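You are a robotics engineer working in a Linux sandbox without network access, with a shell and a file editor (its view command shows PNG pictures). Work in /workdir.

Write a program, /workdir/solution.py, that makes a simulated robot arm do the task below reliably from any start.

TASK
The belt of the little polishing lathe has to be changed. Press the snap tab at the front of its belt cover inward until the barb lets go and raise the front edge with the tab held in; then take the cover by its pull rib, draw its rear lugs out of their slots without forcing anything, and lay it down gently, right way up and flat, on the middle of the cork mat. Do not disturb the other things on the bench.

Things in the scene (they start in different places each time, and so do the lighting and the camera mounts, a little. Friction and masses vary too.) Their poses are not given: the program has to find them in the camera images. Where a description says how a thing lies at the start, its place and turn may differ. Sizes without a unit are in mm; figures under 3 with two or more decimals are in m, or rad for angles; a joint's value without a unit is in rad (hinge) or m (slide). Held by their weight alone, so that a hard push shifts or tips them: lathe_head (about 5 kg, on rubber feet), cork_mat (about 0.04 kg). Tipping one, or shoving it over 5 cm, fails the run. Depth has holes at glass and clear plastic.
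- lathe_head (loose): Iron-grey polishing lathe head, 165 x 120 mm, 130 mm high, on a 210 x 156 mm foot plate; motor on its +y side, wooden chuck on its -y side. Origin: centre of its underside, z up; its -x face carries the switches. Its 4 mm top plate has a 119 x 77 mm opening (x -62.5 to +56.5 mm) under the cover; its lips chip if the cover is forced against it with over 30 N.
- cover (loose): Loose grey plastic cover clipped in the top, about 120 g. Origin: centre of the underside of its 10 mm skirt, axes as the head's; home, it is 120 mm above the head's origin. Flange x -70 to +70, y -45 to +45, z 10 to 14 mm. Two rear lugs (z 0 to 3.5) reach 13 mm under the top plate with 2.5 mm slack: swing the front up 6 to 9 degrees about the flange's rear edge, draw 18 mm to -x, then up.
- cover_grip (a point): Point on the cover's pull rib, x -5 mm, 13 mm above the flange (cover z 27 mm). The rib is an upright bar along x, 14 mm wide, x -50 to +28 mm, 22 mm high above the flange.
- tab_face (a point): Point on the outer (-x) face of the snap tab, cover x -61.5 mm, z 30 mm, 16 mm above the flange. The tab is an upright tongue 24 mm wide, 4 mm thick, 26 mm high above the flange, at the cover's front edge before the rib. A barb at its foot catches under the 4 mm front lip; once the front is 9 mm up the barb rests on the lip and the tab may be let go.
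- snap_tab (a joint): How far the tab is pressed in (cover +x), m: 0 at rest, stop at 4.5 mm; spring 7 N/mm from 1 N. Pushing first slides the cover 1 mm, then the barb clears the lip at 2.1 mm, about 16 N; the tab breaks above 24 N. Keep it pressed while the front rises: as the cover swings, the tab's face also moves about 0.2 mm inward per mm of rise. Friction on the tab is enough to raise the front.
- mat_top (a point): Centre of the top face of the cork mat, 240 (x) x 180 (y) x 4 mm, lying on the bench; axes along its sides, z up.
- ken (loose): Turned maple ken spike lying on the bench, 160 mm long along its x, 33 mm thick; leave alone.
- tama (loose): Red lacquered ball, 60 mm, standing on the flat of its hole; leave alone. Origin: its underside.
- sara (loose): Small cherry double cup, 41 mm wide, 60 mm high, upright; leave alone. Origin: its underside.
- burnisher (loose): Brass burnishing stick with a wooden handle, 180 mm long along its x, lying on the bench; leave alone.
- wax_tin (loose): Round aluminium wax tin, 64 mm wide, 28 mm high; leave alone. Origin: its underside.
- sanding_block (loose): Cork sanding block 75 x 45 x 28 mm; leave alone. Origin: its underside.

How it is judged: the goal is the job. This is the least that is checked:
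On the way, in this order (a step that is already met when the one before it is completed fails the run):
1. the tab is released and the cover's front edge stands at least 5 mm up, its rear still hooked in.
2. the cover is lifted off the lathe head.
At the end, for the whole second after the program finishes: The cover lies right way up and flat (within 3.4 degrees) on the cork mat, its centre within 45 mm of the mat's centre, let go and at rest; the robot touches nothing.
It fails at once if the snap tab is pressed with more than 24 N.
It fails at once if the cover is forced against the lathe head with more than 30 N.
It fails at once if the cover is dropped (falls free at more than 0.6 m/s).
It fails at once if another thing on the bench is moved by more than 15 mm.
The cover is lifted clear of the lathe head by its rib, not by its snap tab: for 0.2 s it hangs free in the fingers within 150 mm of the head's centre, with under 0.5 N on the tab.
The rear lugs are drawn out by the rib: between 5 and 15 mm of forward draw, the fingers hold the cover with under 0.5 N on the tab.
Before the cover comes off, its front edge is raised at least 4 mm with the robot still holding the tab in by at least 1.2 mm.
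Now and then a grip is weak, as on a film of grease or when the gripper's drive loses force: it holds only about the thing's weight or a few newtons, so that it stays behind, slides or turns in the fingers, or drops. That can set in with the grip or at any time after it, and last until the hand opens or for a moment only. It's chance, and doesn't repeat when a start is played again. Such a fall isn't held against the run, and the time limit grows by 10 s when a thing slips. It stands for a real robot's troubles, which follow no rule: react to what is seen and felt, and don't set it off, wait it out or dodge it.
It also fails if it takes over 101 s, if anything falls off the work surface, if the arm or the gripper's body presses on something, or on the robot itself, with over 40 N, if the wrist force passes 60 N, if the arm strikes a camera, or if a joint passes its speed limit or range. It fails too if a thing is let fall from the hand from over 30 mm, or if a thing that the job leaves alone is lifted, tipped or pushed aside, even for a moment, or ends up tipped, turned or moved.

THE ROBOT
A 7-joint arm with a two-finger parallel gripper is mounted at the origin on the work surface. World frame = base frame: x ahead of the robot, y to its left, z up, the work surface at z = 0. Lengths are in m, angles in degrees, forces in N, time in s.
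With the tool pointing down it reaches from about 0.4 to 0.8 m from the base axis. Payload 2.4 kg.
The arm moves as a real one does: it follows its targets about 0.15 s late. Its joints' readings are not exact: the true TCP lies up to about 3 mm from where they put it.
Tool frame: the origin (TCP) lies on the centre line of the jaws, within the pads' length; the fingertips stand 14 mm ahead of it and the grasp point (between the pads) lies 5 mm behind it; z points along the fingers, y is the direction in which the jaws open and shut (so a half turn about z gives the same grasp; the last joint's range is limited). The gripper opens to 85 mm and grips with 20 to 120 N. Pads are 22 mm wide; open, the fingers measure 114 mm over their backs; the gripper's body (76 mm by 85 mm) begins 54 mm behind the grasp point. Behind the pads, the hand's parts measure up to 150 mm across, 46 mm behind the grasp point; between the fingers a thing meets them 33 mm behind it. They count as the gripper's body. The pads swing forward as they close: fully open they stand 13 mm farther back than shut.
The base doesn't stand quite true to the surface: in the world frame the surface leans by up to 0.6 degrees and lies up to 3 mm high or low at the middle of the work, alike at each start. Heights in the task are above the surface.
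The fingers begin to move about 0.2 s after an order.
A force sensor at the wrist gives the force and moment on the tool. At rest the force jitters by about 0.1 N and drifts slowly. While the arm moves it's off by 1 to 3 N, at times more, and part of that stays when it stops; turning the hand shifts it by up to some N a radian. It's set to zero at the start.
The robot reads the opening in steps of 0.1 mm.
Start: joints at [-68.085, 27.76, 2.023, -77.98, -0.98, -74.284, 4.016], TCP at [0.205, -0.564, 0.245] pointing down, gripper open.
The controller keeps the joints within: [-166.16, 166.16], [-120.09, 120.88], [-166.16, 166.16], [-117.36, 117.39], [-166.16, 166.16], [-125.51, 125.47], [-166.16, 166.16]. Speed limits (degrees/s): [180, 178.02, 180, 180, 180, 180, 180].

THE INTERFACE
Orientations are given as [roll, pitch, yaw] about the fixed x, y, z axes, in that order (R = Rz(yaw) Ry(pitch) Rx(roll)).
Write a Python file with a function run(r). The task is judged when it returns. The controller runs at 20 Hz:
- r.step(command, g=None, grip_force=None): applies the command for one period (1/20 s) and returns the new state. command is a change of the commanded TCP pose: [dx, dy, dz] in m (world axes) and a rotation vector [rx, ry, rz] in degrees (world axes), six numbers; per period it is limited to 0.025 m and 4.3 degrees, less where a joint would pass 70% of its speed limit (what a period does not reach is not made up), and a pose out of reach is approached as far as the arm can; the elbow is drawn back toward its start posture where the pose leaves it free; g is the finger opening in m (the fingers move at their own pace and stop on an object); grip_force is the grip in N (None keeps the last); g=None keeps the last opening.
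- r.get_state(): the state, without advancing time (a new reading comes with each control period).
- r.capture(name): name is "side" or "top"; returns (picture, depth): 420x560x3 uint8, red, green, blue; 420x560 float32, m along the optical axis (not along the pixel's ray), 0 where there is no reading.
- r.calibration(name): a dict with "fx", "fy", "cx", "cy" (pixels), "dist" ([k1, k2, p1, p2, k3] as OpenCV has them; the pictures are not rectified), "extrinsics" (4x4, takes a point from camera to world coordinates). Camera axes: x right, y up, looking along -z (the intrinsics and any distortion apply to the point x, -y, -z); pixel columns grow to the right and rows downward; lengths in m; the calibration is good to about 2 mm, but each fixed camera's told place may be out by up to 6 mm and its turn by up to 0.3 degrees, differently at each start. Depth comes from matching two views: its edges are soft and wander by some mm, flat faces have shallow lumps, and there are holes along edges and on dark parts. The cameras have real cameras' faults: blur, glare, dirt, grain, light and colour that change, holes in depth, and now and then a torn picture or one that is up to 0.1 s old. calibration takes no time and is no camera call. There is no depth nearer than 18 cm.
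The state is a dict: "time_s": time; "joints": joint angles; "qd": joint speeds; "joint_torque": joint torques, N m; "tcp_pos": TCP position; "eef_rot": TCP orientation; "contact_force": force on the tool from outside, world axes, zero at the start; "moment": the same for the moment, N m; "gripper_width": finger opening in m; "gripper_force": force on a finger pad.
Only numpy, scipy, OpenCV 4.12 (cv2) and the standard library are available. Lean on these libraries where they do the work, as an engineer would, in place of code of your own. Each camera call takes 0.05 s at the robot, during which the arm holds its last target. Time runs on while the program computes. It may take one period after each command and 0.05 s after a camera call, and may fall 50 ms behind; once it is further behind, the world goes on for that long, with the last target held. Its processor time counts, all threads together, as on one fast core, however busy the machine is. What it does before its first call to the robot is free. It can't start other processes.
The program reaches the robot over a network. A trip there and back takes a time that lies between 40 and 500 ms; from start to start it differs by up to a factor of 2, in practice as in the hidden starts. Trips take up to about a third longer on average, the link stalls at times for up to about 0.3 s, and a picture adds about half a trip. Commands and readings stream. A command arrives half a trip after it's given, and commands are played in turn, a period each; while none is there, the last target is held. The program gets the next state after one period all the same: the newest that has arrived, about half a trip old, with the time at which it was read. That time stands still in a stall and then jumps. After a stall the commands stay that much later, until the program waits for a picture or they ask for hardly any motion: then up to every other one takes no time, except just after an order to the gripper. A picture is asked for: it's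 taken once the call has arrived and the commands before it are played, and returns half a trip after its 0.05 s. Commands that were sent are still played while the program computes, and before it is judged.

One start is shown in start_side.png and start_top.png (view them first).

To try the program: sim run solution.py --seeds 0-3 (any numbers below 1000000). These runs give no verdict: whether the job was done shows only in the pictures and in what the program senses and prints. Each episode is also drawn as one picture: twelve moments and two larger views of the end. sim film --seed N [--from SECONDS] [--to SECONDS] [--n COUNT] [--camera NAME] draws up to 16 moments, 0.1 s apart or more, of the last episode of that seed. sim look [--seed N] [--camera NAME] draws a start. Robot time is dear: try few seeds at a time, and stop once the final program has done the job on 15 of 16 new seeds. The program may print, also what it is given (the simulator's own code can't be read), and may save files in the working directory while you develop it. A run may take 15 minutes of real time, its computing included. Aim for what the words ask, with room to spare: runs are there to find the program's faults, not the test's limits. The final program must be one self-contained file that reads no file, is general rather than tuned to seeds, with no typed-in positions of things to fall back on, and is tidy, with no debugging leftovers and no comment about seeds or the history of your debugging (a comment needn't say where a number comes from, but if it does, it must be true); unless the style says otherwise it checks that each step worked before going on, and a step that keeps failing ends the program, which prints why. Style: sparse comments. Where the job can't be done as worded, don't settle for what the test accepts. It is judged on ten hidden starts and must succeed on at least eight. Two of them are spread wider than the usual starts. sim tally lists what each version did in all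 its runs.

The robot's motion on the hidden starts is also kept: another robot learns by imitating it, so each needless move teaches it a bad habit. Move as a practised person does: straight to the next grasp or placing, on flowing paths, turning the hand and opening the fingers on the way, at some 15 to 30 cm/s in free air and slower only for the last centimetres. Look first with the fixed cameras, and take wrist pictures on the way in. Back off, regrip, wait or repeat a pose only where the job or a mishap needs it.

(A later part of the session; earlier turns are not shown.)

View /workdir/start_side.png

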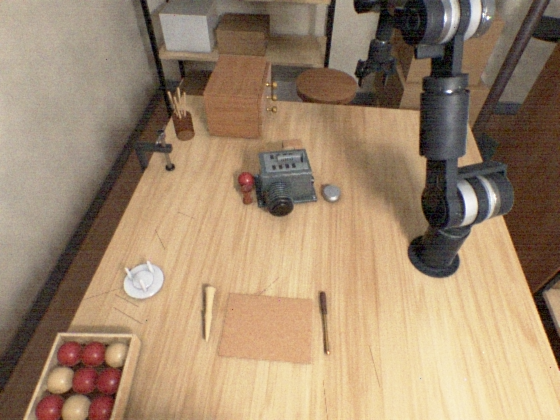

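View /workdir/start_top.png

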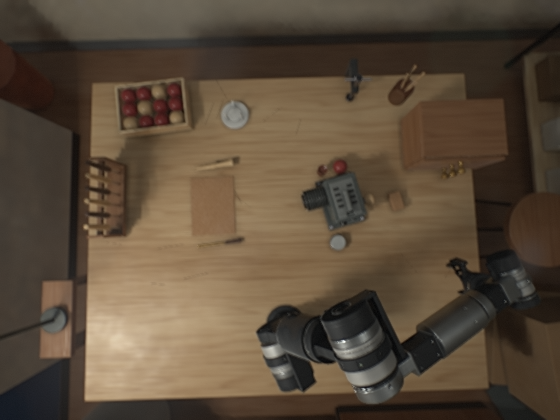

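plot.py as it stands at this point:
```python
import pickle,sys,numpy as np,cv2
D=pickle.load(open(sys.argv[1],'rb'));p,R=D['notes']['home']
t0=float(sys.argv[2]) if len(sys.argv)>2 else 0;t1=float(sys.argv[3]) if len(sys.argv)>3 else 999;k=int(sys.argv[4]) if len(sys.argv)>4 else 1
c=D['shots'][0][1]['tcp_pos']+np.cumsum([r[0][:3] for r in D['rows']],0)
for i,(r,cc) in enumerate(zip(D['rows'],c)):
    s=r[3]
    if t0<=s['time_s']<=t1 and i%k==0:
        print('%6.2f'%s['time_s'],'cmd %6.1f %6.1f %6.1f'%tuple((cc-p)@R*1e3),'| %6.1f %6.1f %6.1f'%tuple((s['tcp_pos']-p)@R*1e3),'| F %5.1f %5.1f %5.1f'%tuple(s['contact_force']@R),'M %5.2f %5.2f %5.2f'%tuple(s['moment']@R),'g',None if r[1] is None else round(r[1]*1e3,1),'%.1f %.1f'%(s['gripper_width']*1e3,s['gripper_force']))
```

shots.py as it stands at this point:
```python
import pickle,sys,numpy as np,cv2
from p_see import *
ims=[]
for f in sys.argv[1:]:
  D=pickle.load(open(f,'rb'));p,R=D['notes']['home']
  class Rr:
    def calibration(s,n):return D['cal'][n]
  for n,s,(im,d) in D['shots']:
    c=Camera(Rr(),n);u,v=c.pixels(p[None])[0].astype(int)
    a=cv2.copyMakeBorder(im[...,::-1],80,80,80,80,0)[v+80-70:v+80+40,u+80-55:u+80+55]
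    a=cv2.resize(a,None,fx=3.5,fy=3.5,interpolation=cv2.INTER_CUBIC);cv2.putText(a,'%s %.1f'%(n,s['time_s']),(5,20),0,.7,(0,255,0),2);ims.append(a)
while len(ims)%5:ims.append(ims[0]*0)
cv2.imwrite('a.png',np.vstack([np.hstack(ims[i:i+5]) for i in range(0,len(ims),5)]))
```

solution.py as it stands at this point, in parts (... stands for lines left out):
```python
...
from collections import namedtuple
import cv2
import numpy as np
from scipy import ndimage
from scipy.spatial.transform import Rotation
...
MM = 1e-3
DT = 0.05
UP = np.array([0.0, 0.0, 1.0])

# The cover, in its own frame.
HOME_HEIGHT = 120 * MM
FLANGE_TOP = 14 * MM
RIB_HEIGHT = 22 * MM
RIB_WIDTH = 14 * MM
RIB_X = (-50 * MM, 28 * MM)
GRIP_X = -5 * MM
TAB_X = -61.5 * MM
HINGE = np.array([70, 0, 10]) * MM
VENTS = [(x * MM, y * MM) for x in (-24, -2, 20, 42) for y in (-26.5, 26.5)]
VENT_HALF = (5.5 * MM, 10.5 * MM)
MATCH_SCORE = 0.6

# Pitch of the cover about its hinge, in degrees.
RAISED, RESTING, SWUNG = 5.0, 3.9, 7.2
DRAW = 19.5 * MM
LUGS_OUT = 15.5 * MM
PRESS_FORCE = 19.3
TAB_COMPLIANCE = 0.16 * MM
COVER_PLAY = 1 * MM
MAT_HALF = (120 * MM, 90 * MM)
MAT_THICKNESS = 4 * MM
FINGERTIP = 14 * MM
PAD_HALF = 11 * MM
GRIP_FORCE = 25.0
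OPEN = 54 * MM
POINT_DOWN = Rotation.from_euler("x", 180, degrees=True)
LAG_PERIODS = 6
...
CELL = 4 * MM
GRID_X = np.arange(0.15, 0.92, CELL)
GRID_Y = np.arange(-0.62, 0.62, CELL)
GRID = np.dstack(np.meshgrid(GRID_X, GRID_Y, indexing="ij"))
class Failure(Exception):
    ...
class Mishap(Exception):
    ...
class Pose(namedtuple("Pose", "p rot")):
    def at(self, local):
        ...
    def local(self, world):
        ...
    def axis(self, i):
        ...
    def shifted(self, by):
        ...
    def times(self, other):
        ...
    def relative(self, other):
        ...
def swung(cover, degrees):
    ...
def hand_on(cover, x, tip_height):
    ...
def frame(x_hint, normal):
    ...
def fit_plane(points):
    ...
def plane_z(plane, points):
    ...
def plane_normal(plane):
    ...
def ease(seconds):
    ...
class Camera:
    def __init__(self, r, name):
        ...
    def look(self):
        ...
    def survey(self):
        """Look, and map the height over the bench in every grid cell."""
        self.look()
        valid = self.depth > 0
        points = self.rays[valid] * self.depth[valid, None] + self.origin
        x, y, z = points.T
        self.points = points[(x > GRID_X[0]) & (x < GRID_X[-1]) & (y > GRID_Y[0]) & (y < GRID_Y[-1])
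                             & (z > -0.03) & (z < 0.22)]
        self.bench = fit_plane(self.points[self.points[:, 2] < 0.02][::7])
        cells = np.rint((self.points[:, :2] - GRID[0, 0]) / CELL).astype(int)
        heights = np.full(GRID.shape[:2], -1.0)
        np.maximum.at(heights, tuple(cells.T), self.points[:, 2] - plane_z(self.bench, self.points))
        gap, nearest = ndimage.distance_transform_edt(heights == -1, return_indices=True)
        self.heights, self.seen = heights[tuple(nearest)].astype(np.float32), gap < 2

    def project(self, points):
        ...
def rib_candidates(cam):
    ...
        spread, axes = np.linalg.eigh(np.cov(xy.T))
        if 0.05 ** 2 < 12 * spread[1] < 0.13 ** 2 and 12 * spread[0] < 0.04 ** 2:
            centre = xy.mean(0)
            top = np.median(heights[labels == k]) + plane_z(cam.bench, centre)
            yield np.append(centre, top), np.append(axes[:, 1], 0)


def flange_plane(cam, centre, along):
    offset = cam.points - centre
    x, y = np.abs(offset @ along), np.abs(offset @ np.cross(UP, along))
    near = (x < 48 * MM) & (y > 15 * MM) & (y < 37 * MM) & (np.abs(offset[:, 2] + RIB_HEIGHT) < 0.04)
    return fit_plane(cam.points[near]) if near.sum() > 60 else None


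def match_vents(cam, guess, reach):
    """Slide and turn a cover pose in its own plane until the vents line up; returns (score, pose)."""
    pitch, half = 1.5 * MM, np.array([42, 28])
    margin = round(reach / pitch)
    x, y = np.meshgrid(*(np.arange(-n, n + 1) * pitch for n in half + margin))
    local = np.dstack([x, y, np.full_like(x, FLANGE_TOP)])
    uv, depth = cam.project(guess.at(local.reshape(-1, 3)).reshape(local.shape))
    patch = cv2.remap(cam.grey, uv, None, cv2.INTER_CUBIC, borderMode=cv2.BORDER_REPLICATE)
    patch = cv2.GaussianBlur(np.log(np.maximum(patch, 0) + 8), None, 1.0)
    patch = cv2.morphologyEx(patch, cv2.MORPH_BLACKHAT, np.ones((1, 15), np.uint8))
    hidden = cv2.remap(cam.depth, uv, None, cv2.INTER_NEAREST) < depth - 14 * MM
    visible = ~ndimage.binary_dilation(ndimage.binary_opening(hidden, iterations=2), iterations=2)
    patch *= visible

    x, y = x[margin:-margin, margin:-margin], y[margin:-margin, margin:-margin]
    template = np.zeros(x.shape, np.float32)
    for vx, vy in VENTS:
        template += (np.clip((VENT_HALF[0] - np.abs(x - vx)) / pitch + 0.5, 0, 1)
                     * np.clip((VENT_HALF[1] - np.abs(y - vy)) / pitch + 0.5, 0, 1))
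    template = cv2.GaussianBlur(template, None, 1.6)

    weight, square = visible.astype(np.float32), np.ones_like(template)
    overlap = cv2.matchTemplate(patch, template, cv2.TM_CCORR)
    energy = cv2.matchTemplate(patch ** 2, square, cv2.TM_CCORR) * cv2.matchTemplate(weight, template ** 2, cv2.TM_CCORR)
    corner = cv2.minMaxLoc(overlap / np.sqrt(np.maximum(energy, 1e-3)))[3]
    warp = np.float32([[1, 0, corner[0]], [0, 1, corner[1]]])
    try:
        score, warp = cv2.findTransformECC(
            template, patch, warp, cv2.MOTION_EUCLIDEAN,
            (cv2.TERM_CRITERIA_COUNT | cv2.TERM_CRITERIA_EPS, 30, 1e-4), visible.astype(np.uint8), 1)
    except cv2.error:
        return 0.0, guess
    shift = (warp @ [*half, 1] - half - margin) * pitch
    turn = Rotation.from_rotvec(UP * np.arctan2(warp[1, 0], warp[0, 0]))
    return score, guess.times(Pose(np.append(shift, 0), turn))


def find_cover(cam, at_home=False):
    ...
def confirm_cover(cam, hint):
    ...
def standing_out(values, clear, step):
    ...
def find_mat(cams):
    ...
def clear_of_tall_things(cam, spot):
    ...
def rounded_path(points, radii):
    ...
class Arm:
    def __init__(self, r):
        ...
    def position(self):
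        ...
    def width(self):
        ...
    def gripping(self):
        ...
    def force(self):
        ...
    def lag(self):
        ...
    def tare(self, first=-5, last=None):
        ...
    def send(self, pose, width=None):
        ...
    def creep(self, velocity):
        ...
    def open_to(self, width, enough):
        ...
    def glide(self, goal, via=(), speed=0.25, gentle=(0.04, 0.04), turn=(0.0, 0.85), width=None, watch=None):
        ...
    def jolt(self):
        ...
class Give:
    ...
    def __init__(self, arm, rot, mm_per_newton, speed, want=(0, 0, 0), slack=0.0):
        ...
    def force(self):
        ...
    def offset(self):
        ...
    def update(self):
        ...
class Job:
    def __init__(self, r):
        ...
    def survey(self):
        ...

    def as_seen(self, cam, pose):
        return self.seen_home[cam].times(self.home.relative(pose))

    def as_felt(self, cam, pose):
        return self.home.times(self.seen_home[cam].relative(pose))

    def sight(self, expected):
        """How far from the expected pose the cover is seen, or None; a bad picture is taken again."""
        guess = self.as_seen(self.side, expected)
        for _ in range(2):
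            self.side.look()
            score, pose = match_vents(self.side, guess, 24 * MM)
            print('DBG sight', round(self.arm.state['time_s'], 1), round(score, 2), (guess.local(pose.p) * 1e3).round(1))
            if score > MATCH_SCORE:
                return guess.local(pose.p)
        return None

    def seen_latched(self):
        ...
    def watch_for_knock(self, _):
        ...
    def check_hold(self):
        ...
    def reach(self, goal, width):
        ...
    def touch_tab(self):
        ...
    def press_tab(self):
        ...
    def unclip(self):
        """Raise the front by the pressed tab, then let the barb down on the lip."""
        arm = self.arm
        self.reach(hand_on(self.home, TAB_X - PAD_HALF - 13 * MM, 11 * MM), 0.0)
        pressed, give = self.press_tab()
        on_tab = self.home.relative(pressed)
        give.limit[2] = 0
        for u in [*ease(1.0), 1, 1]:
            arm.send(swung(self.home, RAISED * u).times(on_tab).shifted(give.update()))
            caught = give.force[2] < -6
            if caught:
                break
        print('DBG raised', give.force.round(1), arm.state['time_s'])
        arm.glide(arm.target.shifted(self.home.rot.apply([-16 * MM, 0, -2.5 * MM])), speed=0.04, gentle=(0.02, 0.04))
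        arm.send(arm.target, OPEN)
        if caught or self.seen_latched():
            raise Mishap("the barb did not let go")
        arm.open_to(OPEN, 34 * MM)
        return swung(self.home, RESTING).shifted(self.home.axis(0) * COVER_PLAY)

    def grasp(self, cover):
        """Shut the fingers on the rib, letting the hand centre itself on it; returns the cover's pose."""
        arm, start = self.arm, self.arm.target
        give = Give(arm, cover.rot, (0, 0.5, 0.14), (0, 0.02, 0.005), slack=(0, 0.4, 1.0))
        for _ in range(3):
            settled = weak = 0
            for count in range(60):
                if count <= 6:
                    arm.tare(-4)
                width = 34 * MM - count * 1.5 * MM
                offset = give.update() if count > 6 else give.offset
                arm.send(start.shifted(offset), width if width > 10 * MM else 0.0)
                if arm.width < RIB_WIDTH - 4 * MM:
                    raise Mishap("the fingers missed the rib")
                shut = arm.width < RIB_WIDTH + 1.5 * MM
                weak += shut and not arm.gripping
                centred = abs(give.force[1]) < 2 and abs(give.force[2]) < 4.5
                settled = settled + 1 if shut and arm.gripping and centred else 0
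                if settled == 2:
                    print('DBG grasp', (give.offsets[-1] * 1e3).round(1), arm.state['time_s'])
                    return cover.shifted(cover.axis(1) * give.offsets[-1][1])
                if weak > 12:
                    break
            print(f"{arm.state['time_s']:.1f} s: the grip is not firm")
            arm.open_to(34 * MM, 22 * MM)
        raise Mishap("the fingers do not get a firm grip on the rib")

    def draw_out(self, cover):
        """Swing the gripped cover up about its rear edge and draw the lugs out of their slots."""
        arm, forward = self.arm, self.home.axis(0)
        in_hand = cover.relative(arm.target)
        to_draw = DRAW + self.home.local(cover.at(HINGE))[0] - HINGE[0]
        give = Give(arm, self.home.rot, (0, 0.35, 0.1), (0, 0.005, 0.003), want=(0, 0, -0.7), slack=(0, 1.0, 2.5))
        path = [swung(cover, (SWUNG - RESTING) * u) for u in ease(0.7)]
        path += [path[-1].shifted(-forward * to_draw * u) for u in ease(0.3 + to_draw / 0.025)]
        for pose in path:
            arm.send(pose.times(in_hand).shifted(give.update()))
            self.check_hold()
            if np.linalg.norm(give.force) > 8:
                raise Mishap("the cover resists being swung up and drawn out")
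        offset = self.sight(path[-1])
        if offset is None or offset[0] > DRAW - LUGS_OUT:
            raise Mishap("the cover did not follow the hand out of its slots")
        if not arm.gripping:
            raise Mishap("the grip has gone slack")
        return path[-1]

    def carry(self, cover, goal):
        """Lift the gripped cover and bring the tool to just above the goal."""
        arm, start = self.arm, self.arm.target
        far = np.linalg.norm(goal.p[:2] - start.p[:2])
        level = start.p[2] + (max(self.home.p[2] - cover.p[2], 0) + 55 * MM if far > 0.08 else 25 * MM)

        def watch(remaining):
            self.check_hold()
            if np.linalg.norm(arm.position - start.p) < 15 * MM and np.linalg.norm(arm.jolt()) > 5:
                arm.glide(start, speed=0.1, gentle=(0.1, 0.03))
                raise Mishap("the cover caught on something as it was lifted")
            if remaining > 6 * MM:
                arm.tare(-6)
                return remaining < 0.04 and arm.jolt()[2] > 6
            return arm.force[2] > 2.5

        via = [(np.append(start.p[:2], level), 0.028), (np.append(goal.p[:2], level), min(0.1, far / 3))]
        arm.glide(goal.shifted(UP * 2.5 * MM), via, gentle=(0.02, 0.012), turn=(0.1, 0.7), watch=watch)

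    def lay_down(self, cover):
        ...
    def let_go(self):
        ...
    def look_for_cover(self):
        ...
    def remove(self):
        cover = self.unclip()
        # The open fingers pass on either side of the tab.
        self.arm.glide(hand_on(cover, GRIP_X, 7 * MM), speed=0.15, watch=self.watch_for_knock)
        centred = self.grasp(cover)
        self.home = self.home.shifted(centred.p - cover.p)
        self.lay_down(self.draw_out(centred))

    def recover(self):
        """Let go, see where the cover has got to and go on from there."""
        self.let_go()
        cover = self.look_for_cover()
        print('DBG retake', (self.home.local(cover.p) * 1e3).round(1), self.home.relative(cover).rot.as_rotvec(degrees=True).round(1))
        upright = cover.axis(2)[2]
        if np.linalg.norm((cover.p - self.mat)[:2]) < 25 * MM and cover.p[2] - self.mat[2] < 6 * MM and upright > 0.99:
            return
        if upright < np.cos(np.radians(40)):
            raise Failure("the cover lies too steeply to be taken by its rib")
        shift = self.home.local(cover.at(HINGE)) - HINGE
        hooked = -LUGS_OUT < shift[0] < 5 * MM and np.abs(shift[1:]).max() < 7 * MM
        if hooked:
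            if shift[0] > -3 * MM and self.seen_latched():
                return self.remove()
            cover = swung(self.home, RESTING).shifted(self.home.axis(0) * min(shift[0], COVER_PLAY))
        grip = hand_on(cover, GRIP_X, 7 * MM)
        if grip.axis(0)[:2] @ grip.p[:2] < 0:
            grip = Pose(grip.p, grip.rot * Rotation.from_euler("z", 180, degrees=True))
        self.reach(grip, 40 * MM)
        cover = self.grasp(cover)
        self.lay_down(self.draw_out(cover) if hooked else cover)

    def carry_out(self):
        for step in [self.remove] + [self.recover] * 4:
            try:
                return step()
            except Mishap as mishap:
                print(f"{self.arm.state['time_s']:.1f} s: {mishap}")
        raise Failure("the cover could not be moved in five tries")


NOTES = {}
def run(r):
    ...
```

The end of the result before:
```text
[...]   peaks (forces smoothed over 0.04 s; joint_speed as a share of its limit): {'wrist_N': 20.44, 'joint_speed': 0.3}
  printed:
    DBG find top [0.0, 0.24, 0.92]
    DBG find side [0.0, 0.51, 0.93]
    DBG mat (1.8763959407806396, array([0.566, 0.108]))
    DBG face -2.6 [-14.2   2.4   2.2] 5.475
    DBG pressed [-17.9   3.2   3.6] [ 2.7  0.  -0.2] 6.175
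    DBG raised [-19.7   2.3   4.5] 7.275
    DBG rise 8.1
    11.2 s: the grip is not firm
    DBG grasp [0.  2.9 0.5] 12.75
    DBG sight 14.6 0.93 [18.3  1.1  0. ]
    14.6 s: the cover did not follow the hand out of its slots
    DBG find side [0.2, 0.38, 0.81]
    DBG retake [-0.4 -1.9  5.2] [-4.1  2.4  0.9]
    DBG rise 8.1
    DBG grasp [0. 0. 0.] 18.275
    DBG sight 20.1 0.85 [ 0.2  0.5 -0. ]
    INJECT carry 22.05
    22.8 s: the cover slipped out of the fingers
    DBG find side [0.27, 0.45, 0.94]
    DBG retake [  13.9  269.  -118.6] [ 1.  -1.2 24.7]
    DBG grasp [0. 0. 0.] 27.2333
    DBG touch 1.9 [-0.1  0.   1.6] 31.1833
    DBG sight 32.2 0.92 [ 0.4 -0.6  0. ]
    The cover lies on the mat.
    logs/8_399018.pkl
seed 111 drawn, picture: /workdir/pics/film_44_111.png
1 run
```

```bash
cd /workdir; python plot.py logs/8_* 9.6 15 2; echo; python plot.py logs/7_* 10.4 13 2;  python shots.py logs/7_* logs/6_*
```

View /workdir/a.png

View /workdir/pics/film_43_116.png

```text
  9.65 cmd   -5.7   -0.0   40.0 |   -6.1   -0.3   41.0 | F  -1.0   1.1  -0.0 M -0.03 -0.06 -0.00 g 26.5 52.5 0.0
  9.75 cmd   -5.7   -0.0   40.0 |   -5.8   -0.1   41.1 | F  -1.0   1.2   0.2 M -0.03 -0.06 -0.02 g 23.5 38.3 0.0
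  9.85 cmd   -5.7   -0.0   40.0 |   -5.5    0.0   41.2 | F  -1.0   1.0   0.3 M -0.03 -0.06 -0.01 g 20.5 28.6 0.0
  9.95 cmd   -5.7   -0.0   40.0 |   -5.2    0.2   41.2 | F  -0.8   1.2   0.3 M -0.01 -0.06 -0.01 g 17.5 25.6 0.0
 10.05 cmd   -5.7   -0.0   40.0 |   -5.4   -0.2   41.1 | F  -0.9   1.1   0.3 M -0.02 -0.05 -0.00 g 14.5 22.5 0.0
 10.15 cmd   -5.7   -0.0   40.0 |   -5.6   -0.4   41.1 | F  -1.1   1.1   0.3 M -0.00 -0.05  0.01 g 11.5 19.5 0.0
 10.25 cmd   -5.7   -0.0   40.0 |   -5.6    0.3   41.1 | F  -1.4   6.1   3.6 M  1.01  0.05 -0.11 g 0.0 16.6 2.7
 10.35 cmd   -5.7    1.4   40.3 |   -5.6    1.5   41.0 | F  -3.1   8.1   5.2 M  1.21  0.37 -0.20 g 0.0 13.6 10.4
 10.45 cmd   -5.7    2.5   40.5 |   -5.5    1.6   41.1 | F  -2.7   6.0   4.2 M  0.97  0.25 -0.22 g 0.0 13.2 26.8
 10.55 cmd   -5.7    2.3   40.5 |   -5.5    1.6   41.2 | F  -3.0   4.2   2.9 M  0.63  0.31 -0.19 g 0.0 13.2 26.7
 10.65 cmd   -5.7    2.4   40.4 |   -5.3    1.7   41.0 | F  -1.7   3.2   2.5 M  0.40  0.09 -0.18 g 0.0 13.2 26.8
 10.75 cmd   -5.7    2.9   40.5 |   -5.3    1.7   41.0 | F  -1.0   2.9   1.3 M  0.34 -0.06 -0.15 g 0.0 13.6 14.8
 10.85 cmd   -5.7    3.0   40.5 |   -5.4    1.8   41.0 | F  -0.5   2.4   0.5 M  0.23 -0.08 -0.10 g 0.0 13.6 14.3
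 10.95 cmd   -5.7    2.8   40.5 |   -5.6    2.0   41.1 | F  -0.9   1.5  -0.7 M  0.08 -0.10 -0.06 g 0.0 13.6 14.1
 11.05 cmd   -5.7    2.9   40.5 |   -5.8    2.1   41.1 | F  -1.0   1.3  -0.9 M  0.03 -0.09 -0.03 g 0.0 13.6 14.1
 11.15 cmd   -5.7    2.9   40.5 |   -5.9    2.1   41.1 | F  -0.9   1.2  -0.9 M  0.00 -0.09 -0.01 g 0.0 13.6 14.1
 11.25 cmd   -5.7    2.8   40.5 |   -5.9    2.2   41.2 | F  -1.0   1.1  -1.0 M -0.03 -0.08 -0.00 g 0.0 13.6 14.1
 11.35 cmd   -5.7    2.8   40.5 |   -5.8    2.3   41.1 | F  -1.0   1.2  -0.9 M -0.01 -0.08 -0.01 g 34.0 13.6 14.1
 11.45 cmd   -5.7    2.8   40.5 |   -5.8    2.4   41.2 | F  -1.0   1.0  -1.0 M -0.02 -0.09 -0.02 g 34.0 13.6 14.1
 11.55 cmd   -5.7    2.8   40.5 |   -5.8    2.5   41.2 | F  -1.0   0.9   0.1 M -0.02 -0.06  0.01 g 34.0 14.9 0.0
 11.65 cmd   -5.7    2.8   40.5 |   -5.8    2.5   41.4 | F  -1.1   0.9   0.3 M -0.03 -0.07 -0.01 g 34.0 29.3 0.0
 11.75 cmd   -5.7    2.8   40.5 |   -5.8    2.5   41.5 | F  -1.0   1.0   0.3 M -0.02 -0.06 -0.02 g 32.5 34.0 0.0
 11.85 cmd   -5.7    2.8   40.5 |   -5.8    2.5   41.5 | F  -1.0   0.9   0.3 M -0.02 -0.06 -0.00 g 29.5 34.0 0.0
 11.95 cmd   -5.7    2.8   40.5 |   -5.8    2.6   41.5 | F  -1.1   0.9   0.3 M -0.03 -0.07 -0.00 g 26.5 34.0 0.0
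 12.05 cmd   -5.7    2.8   40.5 |   -5.8    2.6   41.5 | F  -1.1   0.8   0.1 M -0.01 -0.07 -0.00 g 23.5 31.5 0.0
 12.15 cmd   -5.7    2.9   40.5 |   -5.6    2.4   41.7 | F  -1.2   0.9   0.3 M -0.02 -0.07 -0.01 g 20.5 28.6 0.0
 12.25 cmd   -5.7    2.9   40.5 |   -5.6    2.4   41.8 | F  -1.0   1.1   0.1 M -0.03 -0.07 -0.02 g 17.5 25.6 0.0
 12.35 cmd   -5.7    2.9   40.5 |   -5.6    2.5   41.9 | F  -1.0   1.0   0.1 M -0.03 -0.05  0.01 g 14.5 22.5 0.0
 12.45 cmd   -5.7    2.9   40.5 |   -5.6    2.5   41.9 | F  -1.1   1.1   0.2 M -0.04 -0.06 -0.01 g 11.5 19.5 0.0
 12.55 cmd   -5.7    2.9   40.5 |   -5.6    2.4   42.0 | F  -1.1   1.0   0.2 M -0.02 -0.06  0.00 g 0.0 16.6 0.0
 12.65 cmd   -5.7    2.9   40.5 |   -5.6    2.4   42.0 | F  -1.1   1.0   1.1 M -0.02 -0.05 -0.01 g 0.0 13.6 10.3
 12.75 cmd   -5.7    2.9   40.5 |   -5.6    2.4   42.1 | F  -1.2   1.3   1.9 M  0.05 -0.03 -0.01 g 0.0 13.2 27.2
 12.85 cmd   -5.6    2.9   40.7 |   -5.6    2.4   42.0 | F  -1.4   1.4   3.2 M  0.04  0.01 -0.01 g None 13.2 27.4
 12.95 cmd   -5.4    2.9   41.4 |   -5.5    2.4   41.9 | F  -0.9   0.9   2.3 M -0.01 -0.06 -0.02 g None 13.5 19.8
 13.05 cmd   -5.0    2.9   42.2 |   -5.6    2.8   41.7 | F  -1.0   0.7   0.6 M -0.11 -0.06 -0.01 g None 13.9 5.0
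 13.15 cmd   -4.6    2.9   43.1 |   -5.6    2.8   41.9 | F  -0.9   1.6  -0.3 M  0.03 -0.07 -0.01 g None 13.9 4.6
 13.25 cmd   -4.2    2.9   43.9 |   -5.4    2.4   42.7 | F  -0.4   1.6  -0.3 M -0.02 -0.07 -0.00 g None 13.9 4.5
 13.35 cmd   -3.9    2.9   44.5 |   -5.1    2.0   43.6 | F  -0.9   1.6  -0.4 M  0.05 -0.09 -0.02 g None 13.9 4.3
 13.45 cmd   -3.8    2.9   44.7 |   -4.7    2.0   44.4 | F  -1.2   1.2  -0.1 M  0.02 -0.07 -0.03 g None 13.9 4.2
 13.55 cmd   -4.3    2.9   44.7 |   -4.1    2.1   45.0 | F  -1.0   1.2  -0.1 M -0.06 -0.07  0.00 g None 13.9 4.1
 13.65 cmd   -5.6    2.9   44.7 |   -3.9    2.2   45.3 | F  -0.6   0.8  -0.0 M -0.08 -0.08 -0.01 g None 13.9 4.0
 13.75 cmd   -7.6    2.9   44.7 |   -4.0    2.3   45.4 | F  -0.5   1.2  -0.0 M -0.05 -0.14 -0.00 g None 13.9 4.1
 13.85 cmd  -10.0    2.9   44.7 |   -4.5    2.6   45.3 | F  -0.3   0.9   0.2 M -0.09 -0.14  0.01 g None 13.8 4.6
 13.95 cmd  -12.7    2.9   44.7 |   -6.1    3.5   45.1 | F  -0.1   0.3   0.4 M -0.19 -0.18 -0.01 g None 13.8 4.6
 14.05 cmd  -15.5    2.9   44.7 |   -8.5    3.5   45.3 | F  -0.3   0.2   0.0 M -0.18 -0.16 -0.03 g None 13.8 4.6
 14.15 cmd  -18.2    2.9   44.7 |  -11.4    3.4   45.6 | F  -1.0   1.1  -0.1 M -0.05 -0.14 -0.02 g None 13.8 4.6
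 14.25 cmd  -20.6    2.9   44.7 |  -14.3    3.4   45.7 | F  -0.8   1.2  -0.0 M  0.06 -0.16 -0.02 g None 13.8 4.6
 14.35 cmd  -22.5    2.9   44.7 |  -17.2    3.1   45.7 | F  -0.6   1.5   0.4 M  0.04 -0.17 -0.04 g None 13.8 4.6
 14.45 cmd  -23.9    2.9   44.7 |  -19.8    2.8   45.7 | F  -0.6   1.5   0.1 M  0.05 -0.16 -0.04 g None 13.8 4.7
 14.55 cmd  -24.3    2.9   44.7 |  -21.9    2.6   45.7 | F  -0.3   1.3   0.2 M  0.03 -0.17 -0.03 g None 13.8 4.7
 14.82 cmd  -24.3    2.9   44.7 |  -24.2    2.5   45.7 | F  -0.4   1.6   0.3 M  0.04 -0.16 -0.04 g 40.0 13.8 4.8
 14.93 cmd  -24.3    2.9   44.7 |  -24.2    2.5   45.7 | F  -0.5   1.6   0.4 M  0.04 -0.14 -0.02 g 40.0 13.8 4.8

 10.42 cmd   -1.5    0.0   40.0 |   -1.0    0.3   41.1 | F  -0.9   2.3   0.1 M -0.04 -0.05 -0.02 g 17.5 26.8 0.0
 10.52 cmd   -1.5    0.0   40.0 |   -1.3   -0.2   41.1 | F  -1.1   2.2   0.1 M -0.06 -0.06 -0.01 g 14.5 23.8 0.0
 10.62 cmd   -1.5    0.0   40.0 |   -1.5   -0.5   41.1 | F  -1.0   2.3   0.1 M -0.04 -0.05 -0.01 g 11.5 20.9 0.0
 10.72 cmd   -1.5    0.0   40.0 |   -1.5   -0.4   41.0 | F  -1.1   2.3   0.2 M -0.05 -0.06 -0.01 g 0.0 17.8 0.0
 10.82 cmd   -1.5    0.0   40.0 |   -1.5   -0.4   41.0 | F  -1.1   2.3   0.1 M -0.05 -0.07 -0.01 g 0.0 14.8 0.0
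 10.92 cmd   -1.5    0.0   40.0 |   -1.5   -0.4   41.1 | F  -1.0   2.3   0.2 M -0.04 -0.06 -0.03 g 0.0 13.3 26.0
 11.02 cmd   -1.4    0.0   40.3 |   -1.5   -0.4   41.1 | F  -0.9   2.2   0.7 M -0.07 -0.09 -0.03 g None 13.3 26.0
 11.12 cmd   -1.2    0.0   40.9 |   -1.5   -0.4   41.1 | F  -1.3   2.3   1.0 M -0.03 -0.02 -0.01 g None 13.3 26.1
 11.22 cmd   -0.8    0.0   41.7 |   -1.6   -0.3   41.1 | F  -0.8   2.1  -0.3 M -0.10 -0.06 -0.02 g None 13.9 5.5
 11.32 cmd   -0.4    0.0   42.6 |   -1.4    0.2   41.4 | F  -1.3   1.9  -0.3 M -0.10 -0.05 -0.02 g None 13.9 4.7
 11.42 cmd   -0.0    0.0   43.4 |   -1.1    0.0   42.1 | F  -1.3   1.8  -0.8 M -0.01 -0.05 -0.03 g None 13.9 4.6
 11.52 cmd    0.2    0.0   44.0 |   -0.7   -0.2   42.9 | F  -0.7   2.4  -0.4 M -0.01 -0.05 -0.01 g None 13.9 4.4
 11.62 cmd    0.4    0.0   44.2 |   -0.3   -0.4   43.7 | F  -1.2   2.1  -0.2 M -0.03 -0.08 -0.02 g None 13.9 4.3
 11.72 cmd   -0.1    0.0   44.2 |    0.0   -0.6   44.4 | F  -1.1   2.2  -0.4 M -0.01 -0.09 -0.01 g None 13.9 4.2
 11.82 cmd   -1.4    0.0   44.2 |    0.2   -0.6   44.8 | F  -0.6   2.4  -0.3 M -0.01 -0.10 -0.01 g None 13.9 4.1
 11.92 cmd   -3.4    0.0   44.2 |    0.2   -0.5   45.0 | F  -0.7   2.0  -0.4 M -0.08 -0.11 -0.01 g None 13.9 4.1
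 12.02 cmd   -5.8    0.0   44.2 |    0.1   -0.4   45.0 | F  -0.4   1.7   0.0 M -0.09 -0.16  0.01 g None 13.9 4.5
 12.12 cmd   -8.5    0.0   44.2 |   -1.5   -0.3   44.9 | F  -0.5   2.1   0.1 M -0.05 -0.16 -0.01 g None 13.9 4.6
 12.22 cmd  -11.3    0.0   44.2 |   -4.2   -0.4   44.9 | F  -0.2   2.4   0.1 M  0.03 -0.19 -0.03 g None 13.9 4.6
 12.32 cmd  -14.0    0.0   44.2 |   -6.7   -0.3   45.1 | F  -0.4   1.6  -0.1 M -0.09 -0.18 -0.03 g None 13.9 4.6
 12.42 cmd  -16.4    0.0   44.2 |   -9.2   -0.1   45.3 | F  -0.8   1.6  -0.1 M -0.11 -0.18 -0.02 g None 13.9 4.6
 12.52 cmd  -18.4    0.0   44.2 |  -11.9    0.2   45.3 | F  -0.7   1.8   0.3 M -0.13 -0.18  0.00 g None 13.9 4.7
 12.62 cmd  -19.7    0.0   44.2 |  -14.5    0.2   45.3 | F  -0.4   2.2   0.4 M -0.05 -0.17 -0.02 g None 13.9 4.7
 12.72 cmd  -20.1    0.0   44.2 |  -16.8    0.1   45.2 | F  -0.4   2.6   0.1 M  0.00 -0.17 -0.02 g None 13.9 4.7
```

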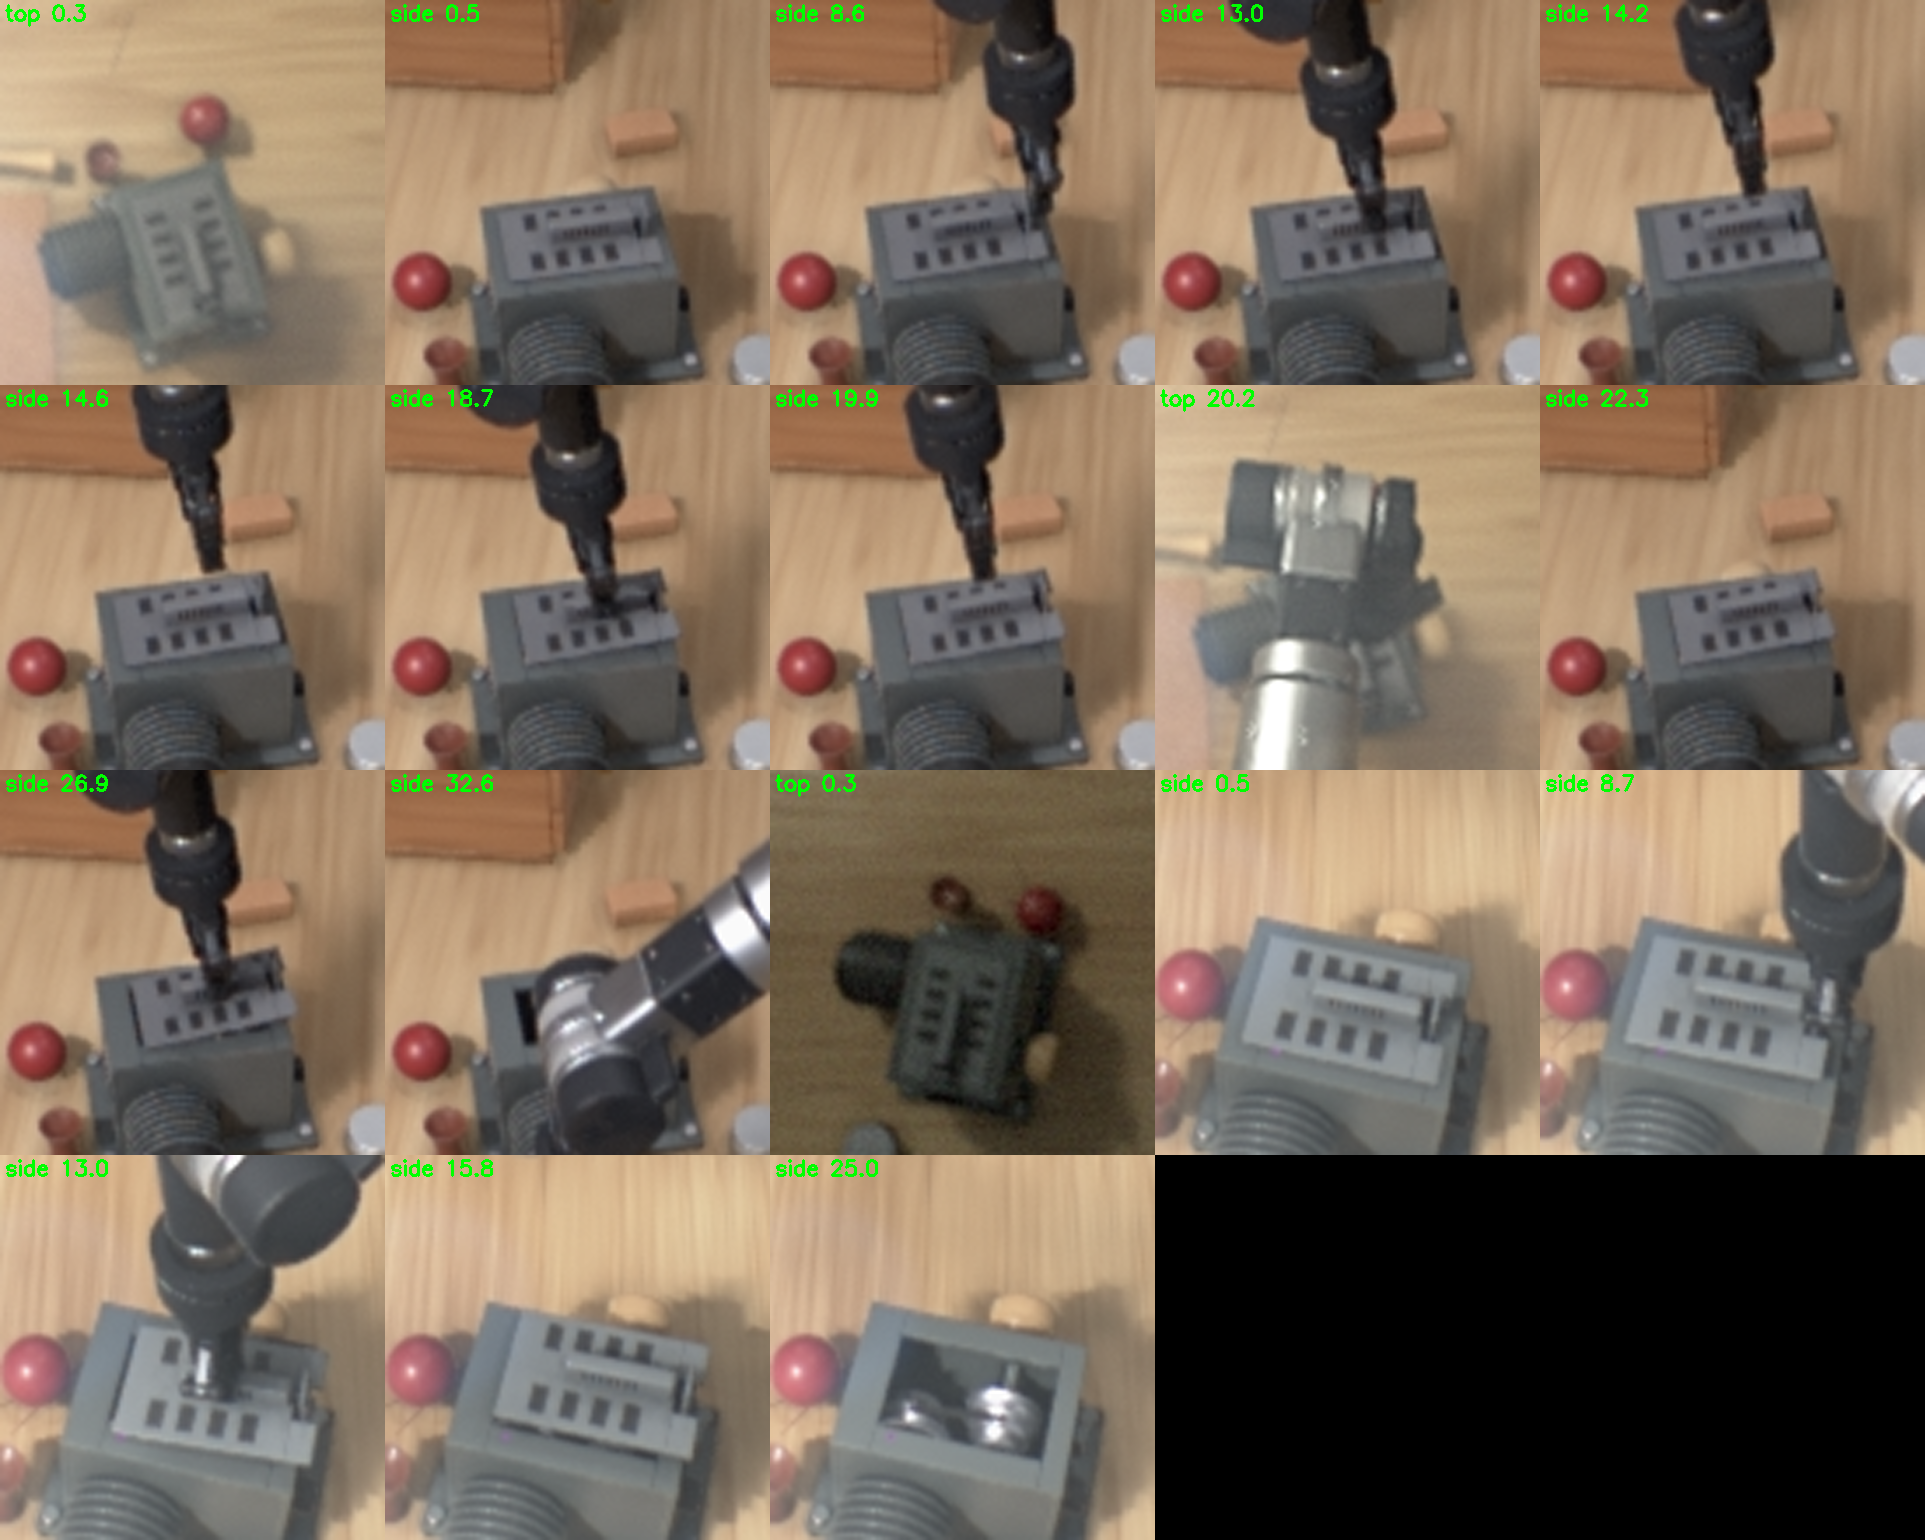

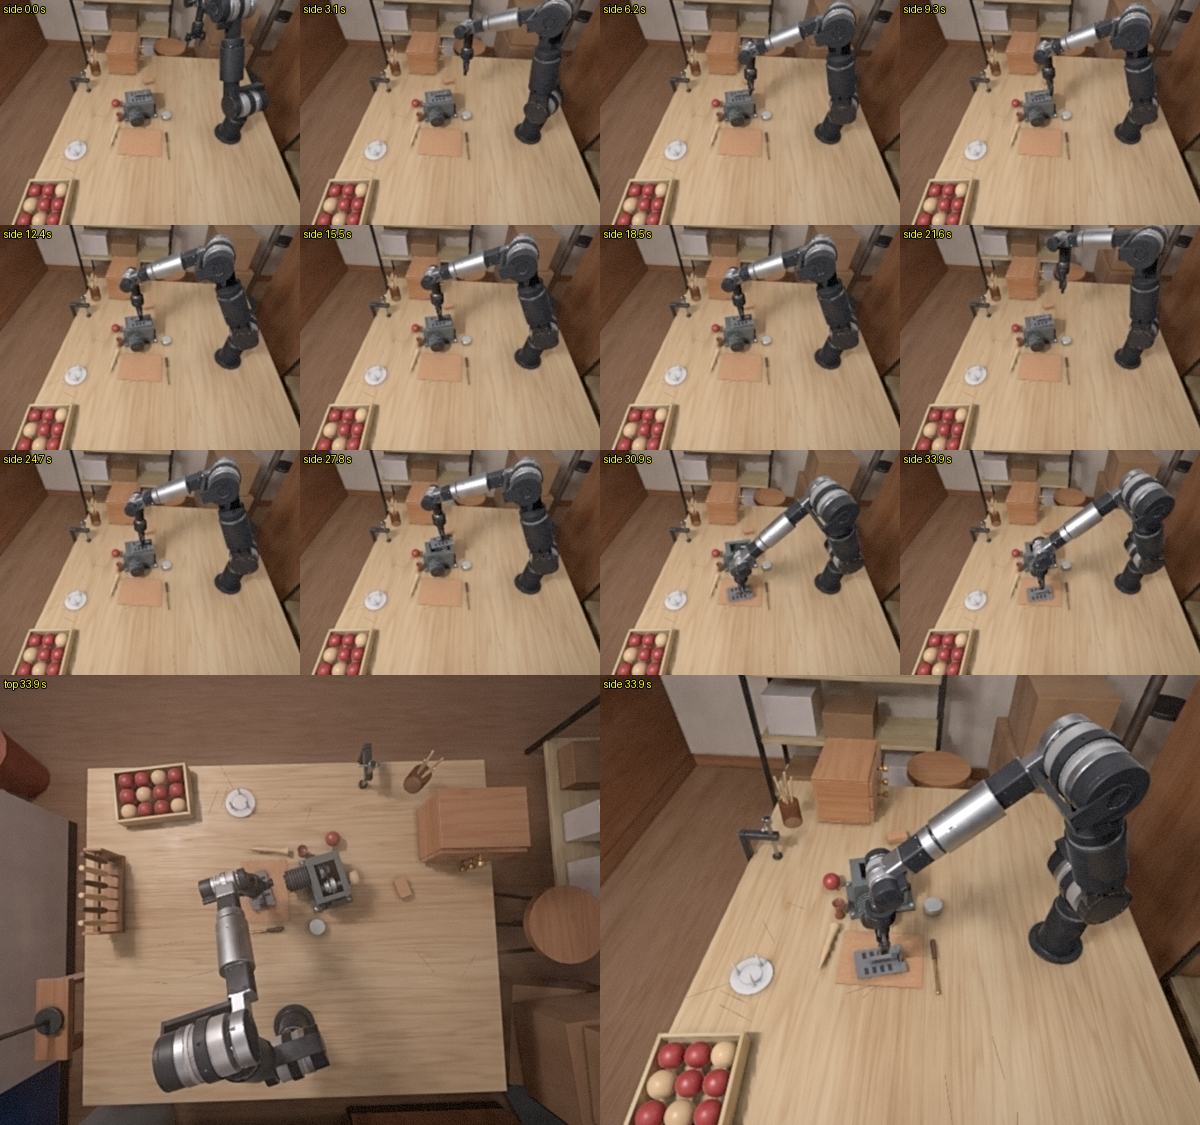

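```bash
cd /workdir; python - <<'E'
s=open('solution.py').read()
def rep(a,b):
    global s
    assert s.count(a)==1,a
    s=s.replace(a,b)
i=s.index('    def grasp(');j=s.index('    def carry(')
s=s[:i]+'''    def grasp(self, cover):
        """Shut the fingers on the rib, letting the hand centre itself on it; returns the cover's pose."""
        arm, start = self.arm, self.arm.target
        give = Give(arm, cover.rot, (0, 0.5, 0.14), (0, 0.02, 0.005), slack=(0, 0.4, 1.0))
        settled = 0
        for count in range(80):
            if count <= 6:
                arm.tare(-4)
            else:
                give.update()
            width = 34 * MM - count * 1.5 * MM
            arm.send(start.shifted(give.offset), width if width > 10 * MM else 0.0)
            if arm.width < RIB_WIDTH - 4 * MM:
                raise Mishap("the fingers missed the rib")
            centred = abs(give.force[1]) < 2 and abs(give.force[2]) < 4.5
            settled = settled + 1 if arm.width < RIB_WIDTH + 1 * MM and centred else 0
            if settled >= (2 if arm.gripping else 6):
                print('DBG grasp', (give.offsets[-1] * 1e3).round(1), arm.state['time_s'])
                return cover.shifted(cover.axis(1) * give.offsets[-1][1])
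        raise Mishap("the fingers do not settle on the rib")

    def draw_out(self, cover):
        """Swing the gripped cover up and draw its lugs out; returns its pose, or None if the grip gave way."""
        arm, forward = self.arm, self.home.axis(0)
        in_hand = cover.relative(arm.target)
        to_draw = max(DRAW + self.home.local(cover.at(HINGE))[0] - HINGE[0], 0)
        give = Give(arm, self.home.rot, (0, 0.35, 0.1), (0, 0.005, 0.003), want=(0, 0, -0.7), slack=(0, 1.0, 2.5))
        path = [swung(cover, (SWUNG - RESTING) * u) for u in ease(0.7)]
        path += [path[-1].shifted(-forward * to_draw * u) for u in ease(0.3 + to_draw / 0.025)]
        for pose in path:
            if not arm.gripping:
                return None
            arm.send(pose.times(in_hand).shifted(give.update()))
            if np.linalg.norm(give.force) > 8:
                raise Mishap("the cover resists being swung up and drawn out")
        offset = self.sight(path[-1])
        if offset is None:
            raise Mishap("the drawn cover is not to be seen")
        return path[-1] if offset[0] < DRAW - LUGS_OUT and arm.gripping else None

    def unhook(self, cover):
        """Take the cover, its front resting on the lip, by the rib and free its lugs; regrip after a slip."""
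        arm = self.arm
        for _ in range(4):
            centred = self.grasp(cover)
            self.home = self.home.shifted(centred.p - cover.p)
            drawn = self.draw_out(centred)
            if drawn:
                return drawn
            print(f"{arm.state['time_s']:.1f} s: the grip gave way, gripping again")
            arm.open_to(34 * MM, 22 * MM)
            halfway = self.resting(-DRAW / 2)
            offset = self.sight(halfway)
            if offset is None or abs(offset[1]) > 5 * MM:
                break
            cover = self.resting(offset[0] - DRAW / 2)
            arm.glide(hand_on(cover, GRIP_X, GRIP_HEIGHT), speed=0.08, watch=self.watch_for_knock)
        raise Mishap("the cover does not follow the hand out of its slots")

'''+s[j:]
rep('''    def sight(self''','''    def resting(self, shift):
        """The unclipped cover with its barb on the lip, slid along the head's x axis."""
        return swung(self.home, RESTING).shifted(self.home.axis(0) * min(shift, COVER_PLAY))

    def sight(self''')
rep("        return swung(self.home, RESTING).shifted(self.home.axis(0) * COVER_PLAY)\n","")
rep('''        cover = self.unclip()
        # The open fingers pass on either side of the tab.
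        self.arm.glide(hand_on(cover, GRIP_X, 7 * MM), speed=0.15, watch=self.watch_for_knock)
        centred = self.grasp(cover)
        self.home = self.home.shifted(centred.p - cover.p)
        self.lay_down(self.draw_out(centred))
''','''        self.unclip()
        cover = self.resting(COVER_PLAY)
        # The open fingers pass on either side of the tab.
        self.arm.glide(hand_on(cover, GRIP_X, GRIP_HEIGHT), speed=0.15, watch=self.watch_for_knock)
        self.lay_down(self.unhook(cover))
''')
rep("cover = swung(self.home, RESTING).shifted(self.home.axis(0) * min(shift[0], COVER_PLAY))","cover = self.resting(shift[0])")
rep("grip = hand_on(cover, GRIP_X, 7 * MM)","grip = hand_on(cover, GRIP_X, GRIP_HEIGHT)")
rep('''        cover = self.grasp(cover)
        self.lay_down(self.draw_out(cover) if hooked else cover)
''','''        cover = self.unhook(cover) if hooked else self.grasp(cover)
        if not self.arm.gripping:
            raise Mishap("the grip on the rib is weak")
        self.lay_down(cover)
''')
rep("GRIP_X = -5 * MM\n","GRIP_X, GRIP_HEIGHT = -5 * MM, 7 * MM\n")
rep("(z < 0.22)","(z < 0.19)")
i=s.index('def flange_plane');j=s.index('def match_vents')
s=s[:i]+'''def flange_plane(cam, centre, along):
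    across = np.cross(UP, along)
    offset = cam.points - centre
    x, y = np.abs(offset @ along), np.abs(offset @ across)
    points = cam.points[(x < 48 * MM) & (y > 15 * MM) & (y < 37 * MM) & (np.abs(offset[:, 2] + RIB_HEIGHT) < 0.04)]
    if len(points) < 60:
        return None
    plane = fit_plane(points)
    # The rib blurs the depth beside it, so a slight slope across the cover is not believed.
    slope = (plane - cam.bench)[:2] @ across[:2]
    if abs(slope) < 0.16:
        plane[:2] -= slope * across[:2]
        plane[2] += np.median(points[:, 2] - plane_z(plane, points))
    return plane


'''+s[j:]
rep("[self.recover] * 4","[self.recover] * 5");rep("in five tries","in six tries")
open('solution.py','w').write(s)
E
cat > t_re.py <<'E'
import pickle,glob,solution
from solution import *
np.set_printoptions(precision=1,suppress=True)
solution.print=lambda *a:None
for f in sorted(glob.glob('logs/*'))[1:]:
    D=pickle.load(open(f,'rb'));sh=[s for s in D['shots'] if s[0]=='side']
    class R:
        i=-1
        def calibration(s,n):return D['cal'][n]
        def capture(s,n):s.i+=1;return sh[s.i][2]
    c=Camera(R(),'side');c.survey();h=find_cover(c,True);print(f)
    for k in range(1,len(sh)):
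        c.survey();p=find_cover(c)
        print('  ',round(sh[k][1]['time_s'],1),round(sh[k][1]['tcp_pos'][2],2),None if p is None else (h.local(p.p)*1e3,h.relative(p).rot.as_euler('xyz',degrees=True)))
E
python t_re.py
```

```text
logs/1_377839.pkl
   9.1 0.17 (array([0.1, 0.6, 5.8]), array([-0.3,  2.8,  1.1]))
   10.3 0.24 (array([ 0.7, -0.7,  4.3]), array([-0.2,  3.1,  1. ]))
   15.1 0.16 None
   25.7 0.11 None
logs/2_361409.pkl
   7.7 0.17 None
   11.9 0.16 None
   17.2 0.1 None
logs/3_371784.pkl
   7.3 0.17 None
   13.3 0.16 (array([-16.2,  -0.7,   8.8]), array([-1. ,  4.1,  1.9]))
   19.5 0.1 None
logs/4_384815.pkl
   8.9 0.17 (array([0.3, 0.4, 5.2]), array([-0.3,  4.2, -0.1]))
   13.2 0.17 (array([-17.8,   1. ,   8.6]), array([2.1, 6.9, 0.1]))
   19.8 0.1 None
logs/5_360350.pkl
   9.0 0.17 (array([0.5, 0.4, 4.6]), array([-0.6,  3.6, -0.3]))
   15.1 0.17 None
   20.6 0.1 None
logs/6_377218.pkl
   8.7 0.18 (array([0.2, 0.6, 5.2]), array([-0.4,  4.9, -0.2]))
   13.0 0.17 None
   15.8 0.29 (array([-14.5,  -6.9,  11.2]), array([ 0. , -0.3,  0.2]))
   25.0 0.1 None
logs/7_399112.pkl
   8.6 0.17 (array([0.8, 0.2, 5.1]), array([-0.6,  3.5,  0.5]))
   13.0 0.16 None
   14.2 0.23 (array([-1.4,  0.5,  5.5]), array([ 0.1,  5.6, -0.4]))
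   14.6 0.23 (array([-1.2, -0.1,  4.9]), array([-0.6,  4.5, -0. ]))
   18.7 0.16 None
   19.9 0.23 None
   22.3 0.28 (array([-15.6,   0.9,   6.8]), array([-0.5,  5.8,  0.2]))
   26.9 0.16 None
   32.6 0.1 None
logs/8_399018.pkl
   8.2 0.17 (array([3.3, 4.3, 6.6]), array([-0.3, -6. ,  3.5]))
   14.7 0.17 None
   15.9 0.23 (array([-0.5, -0.6,  4.1]), array([0.1, 2.4, 0.7]))
   16.1 0.23 None
   20.2 0.17 (array([-19.4,  -3.9,   5.9]), array([-1.6,  5.9,  0.7]))
   24.1 0.23 (array([  14. ,  268.8, -118.4]), array([ 0.1, -1.4, 24.8]))
   32.4 0.11 None
```

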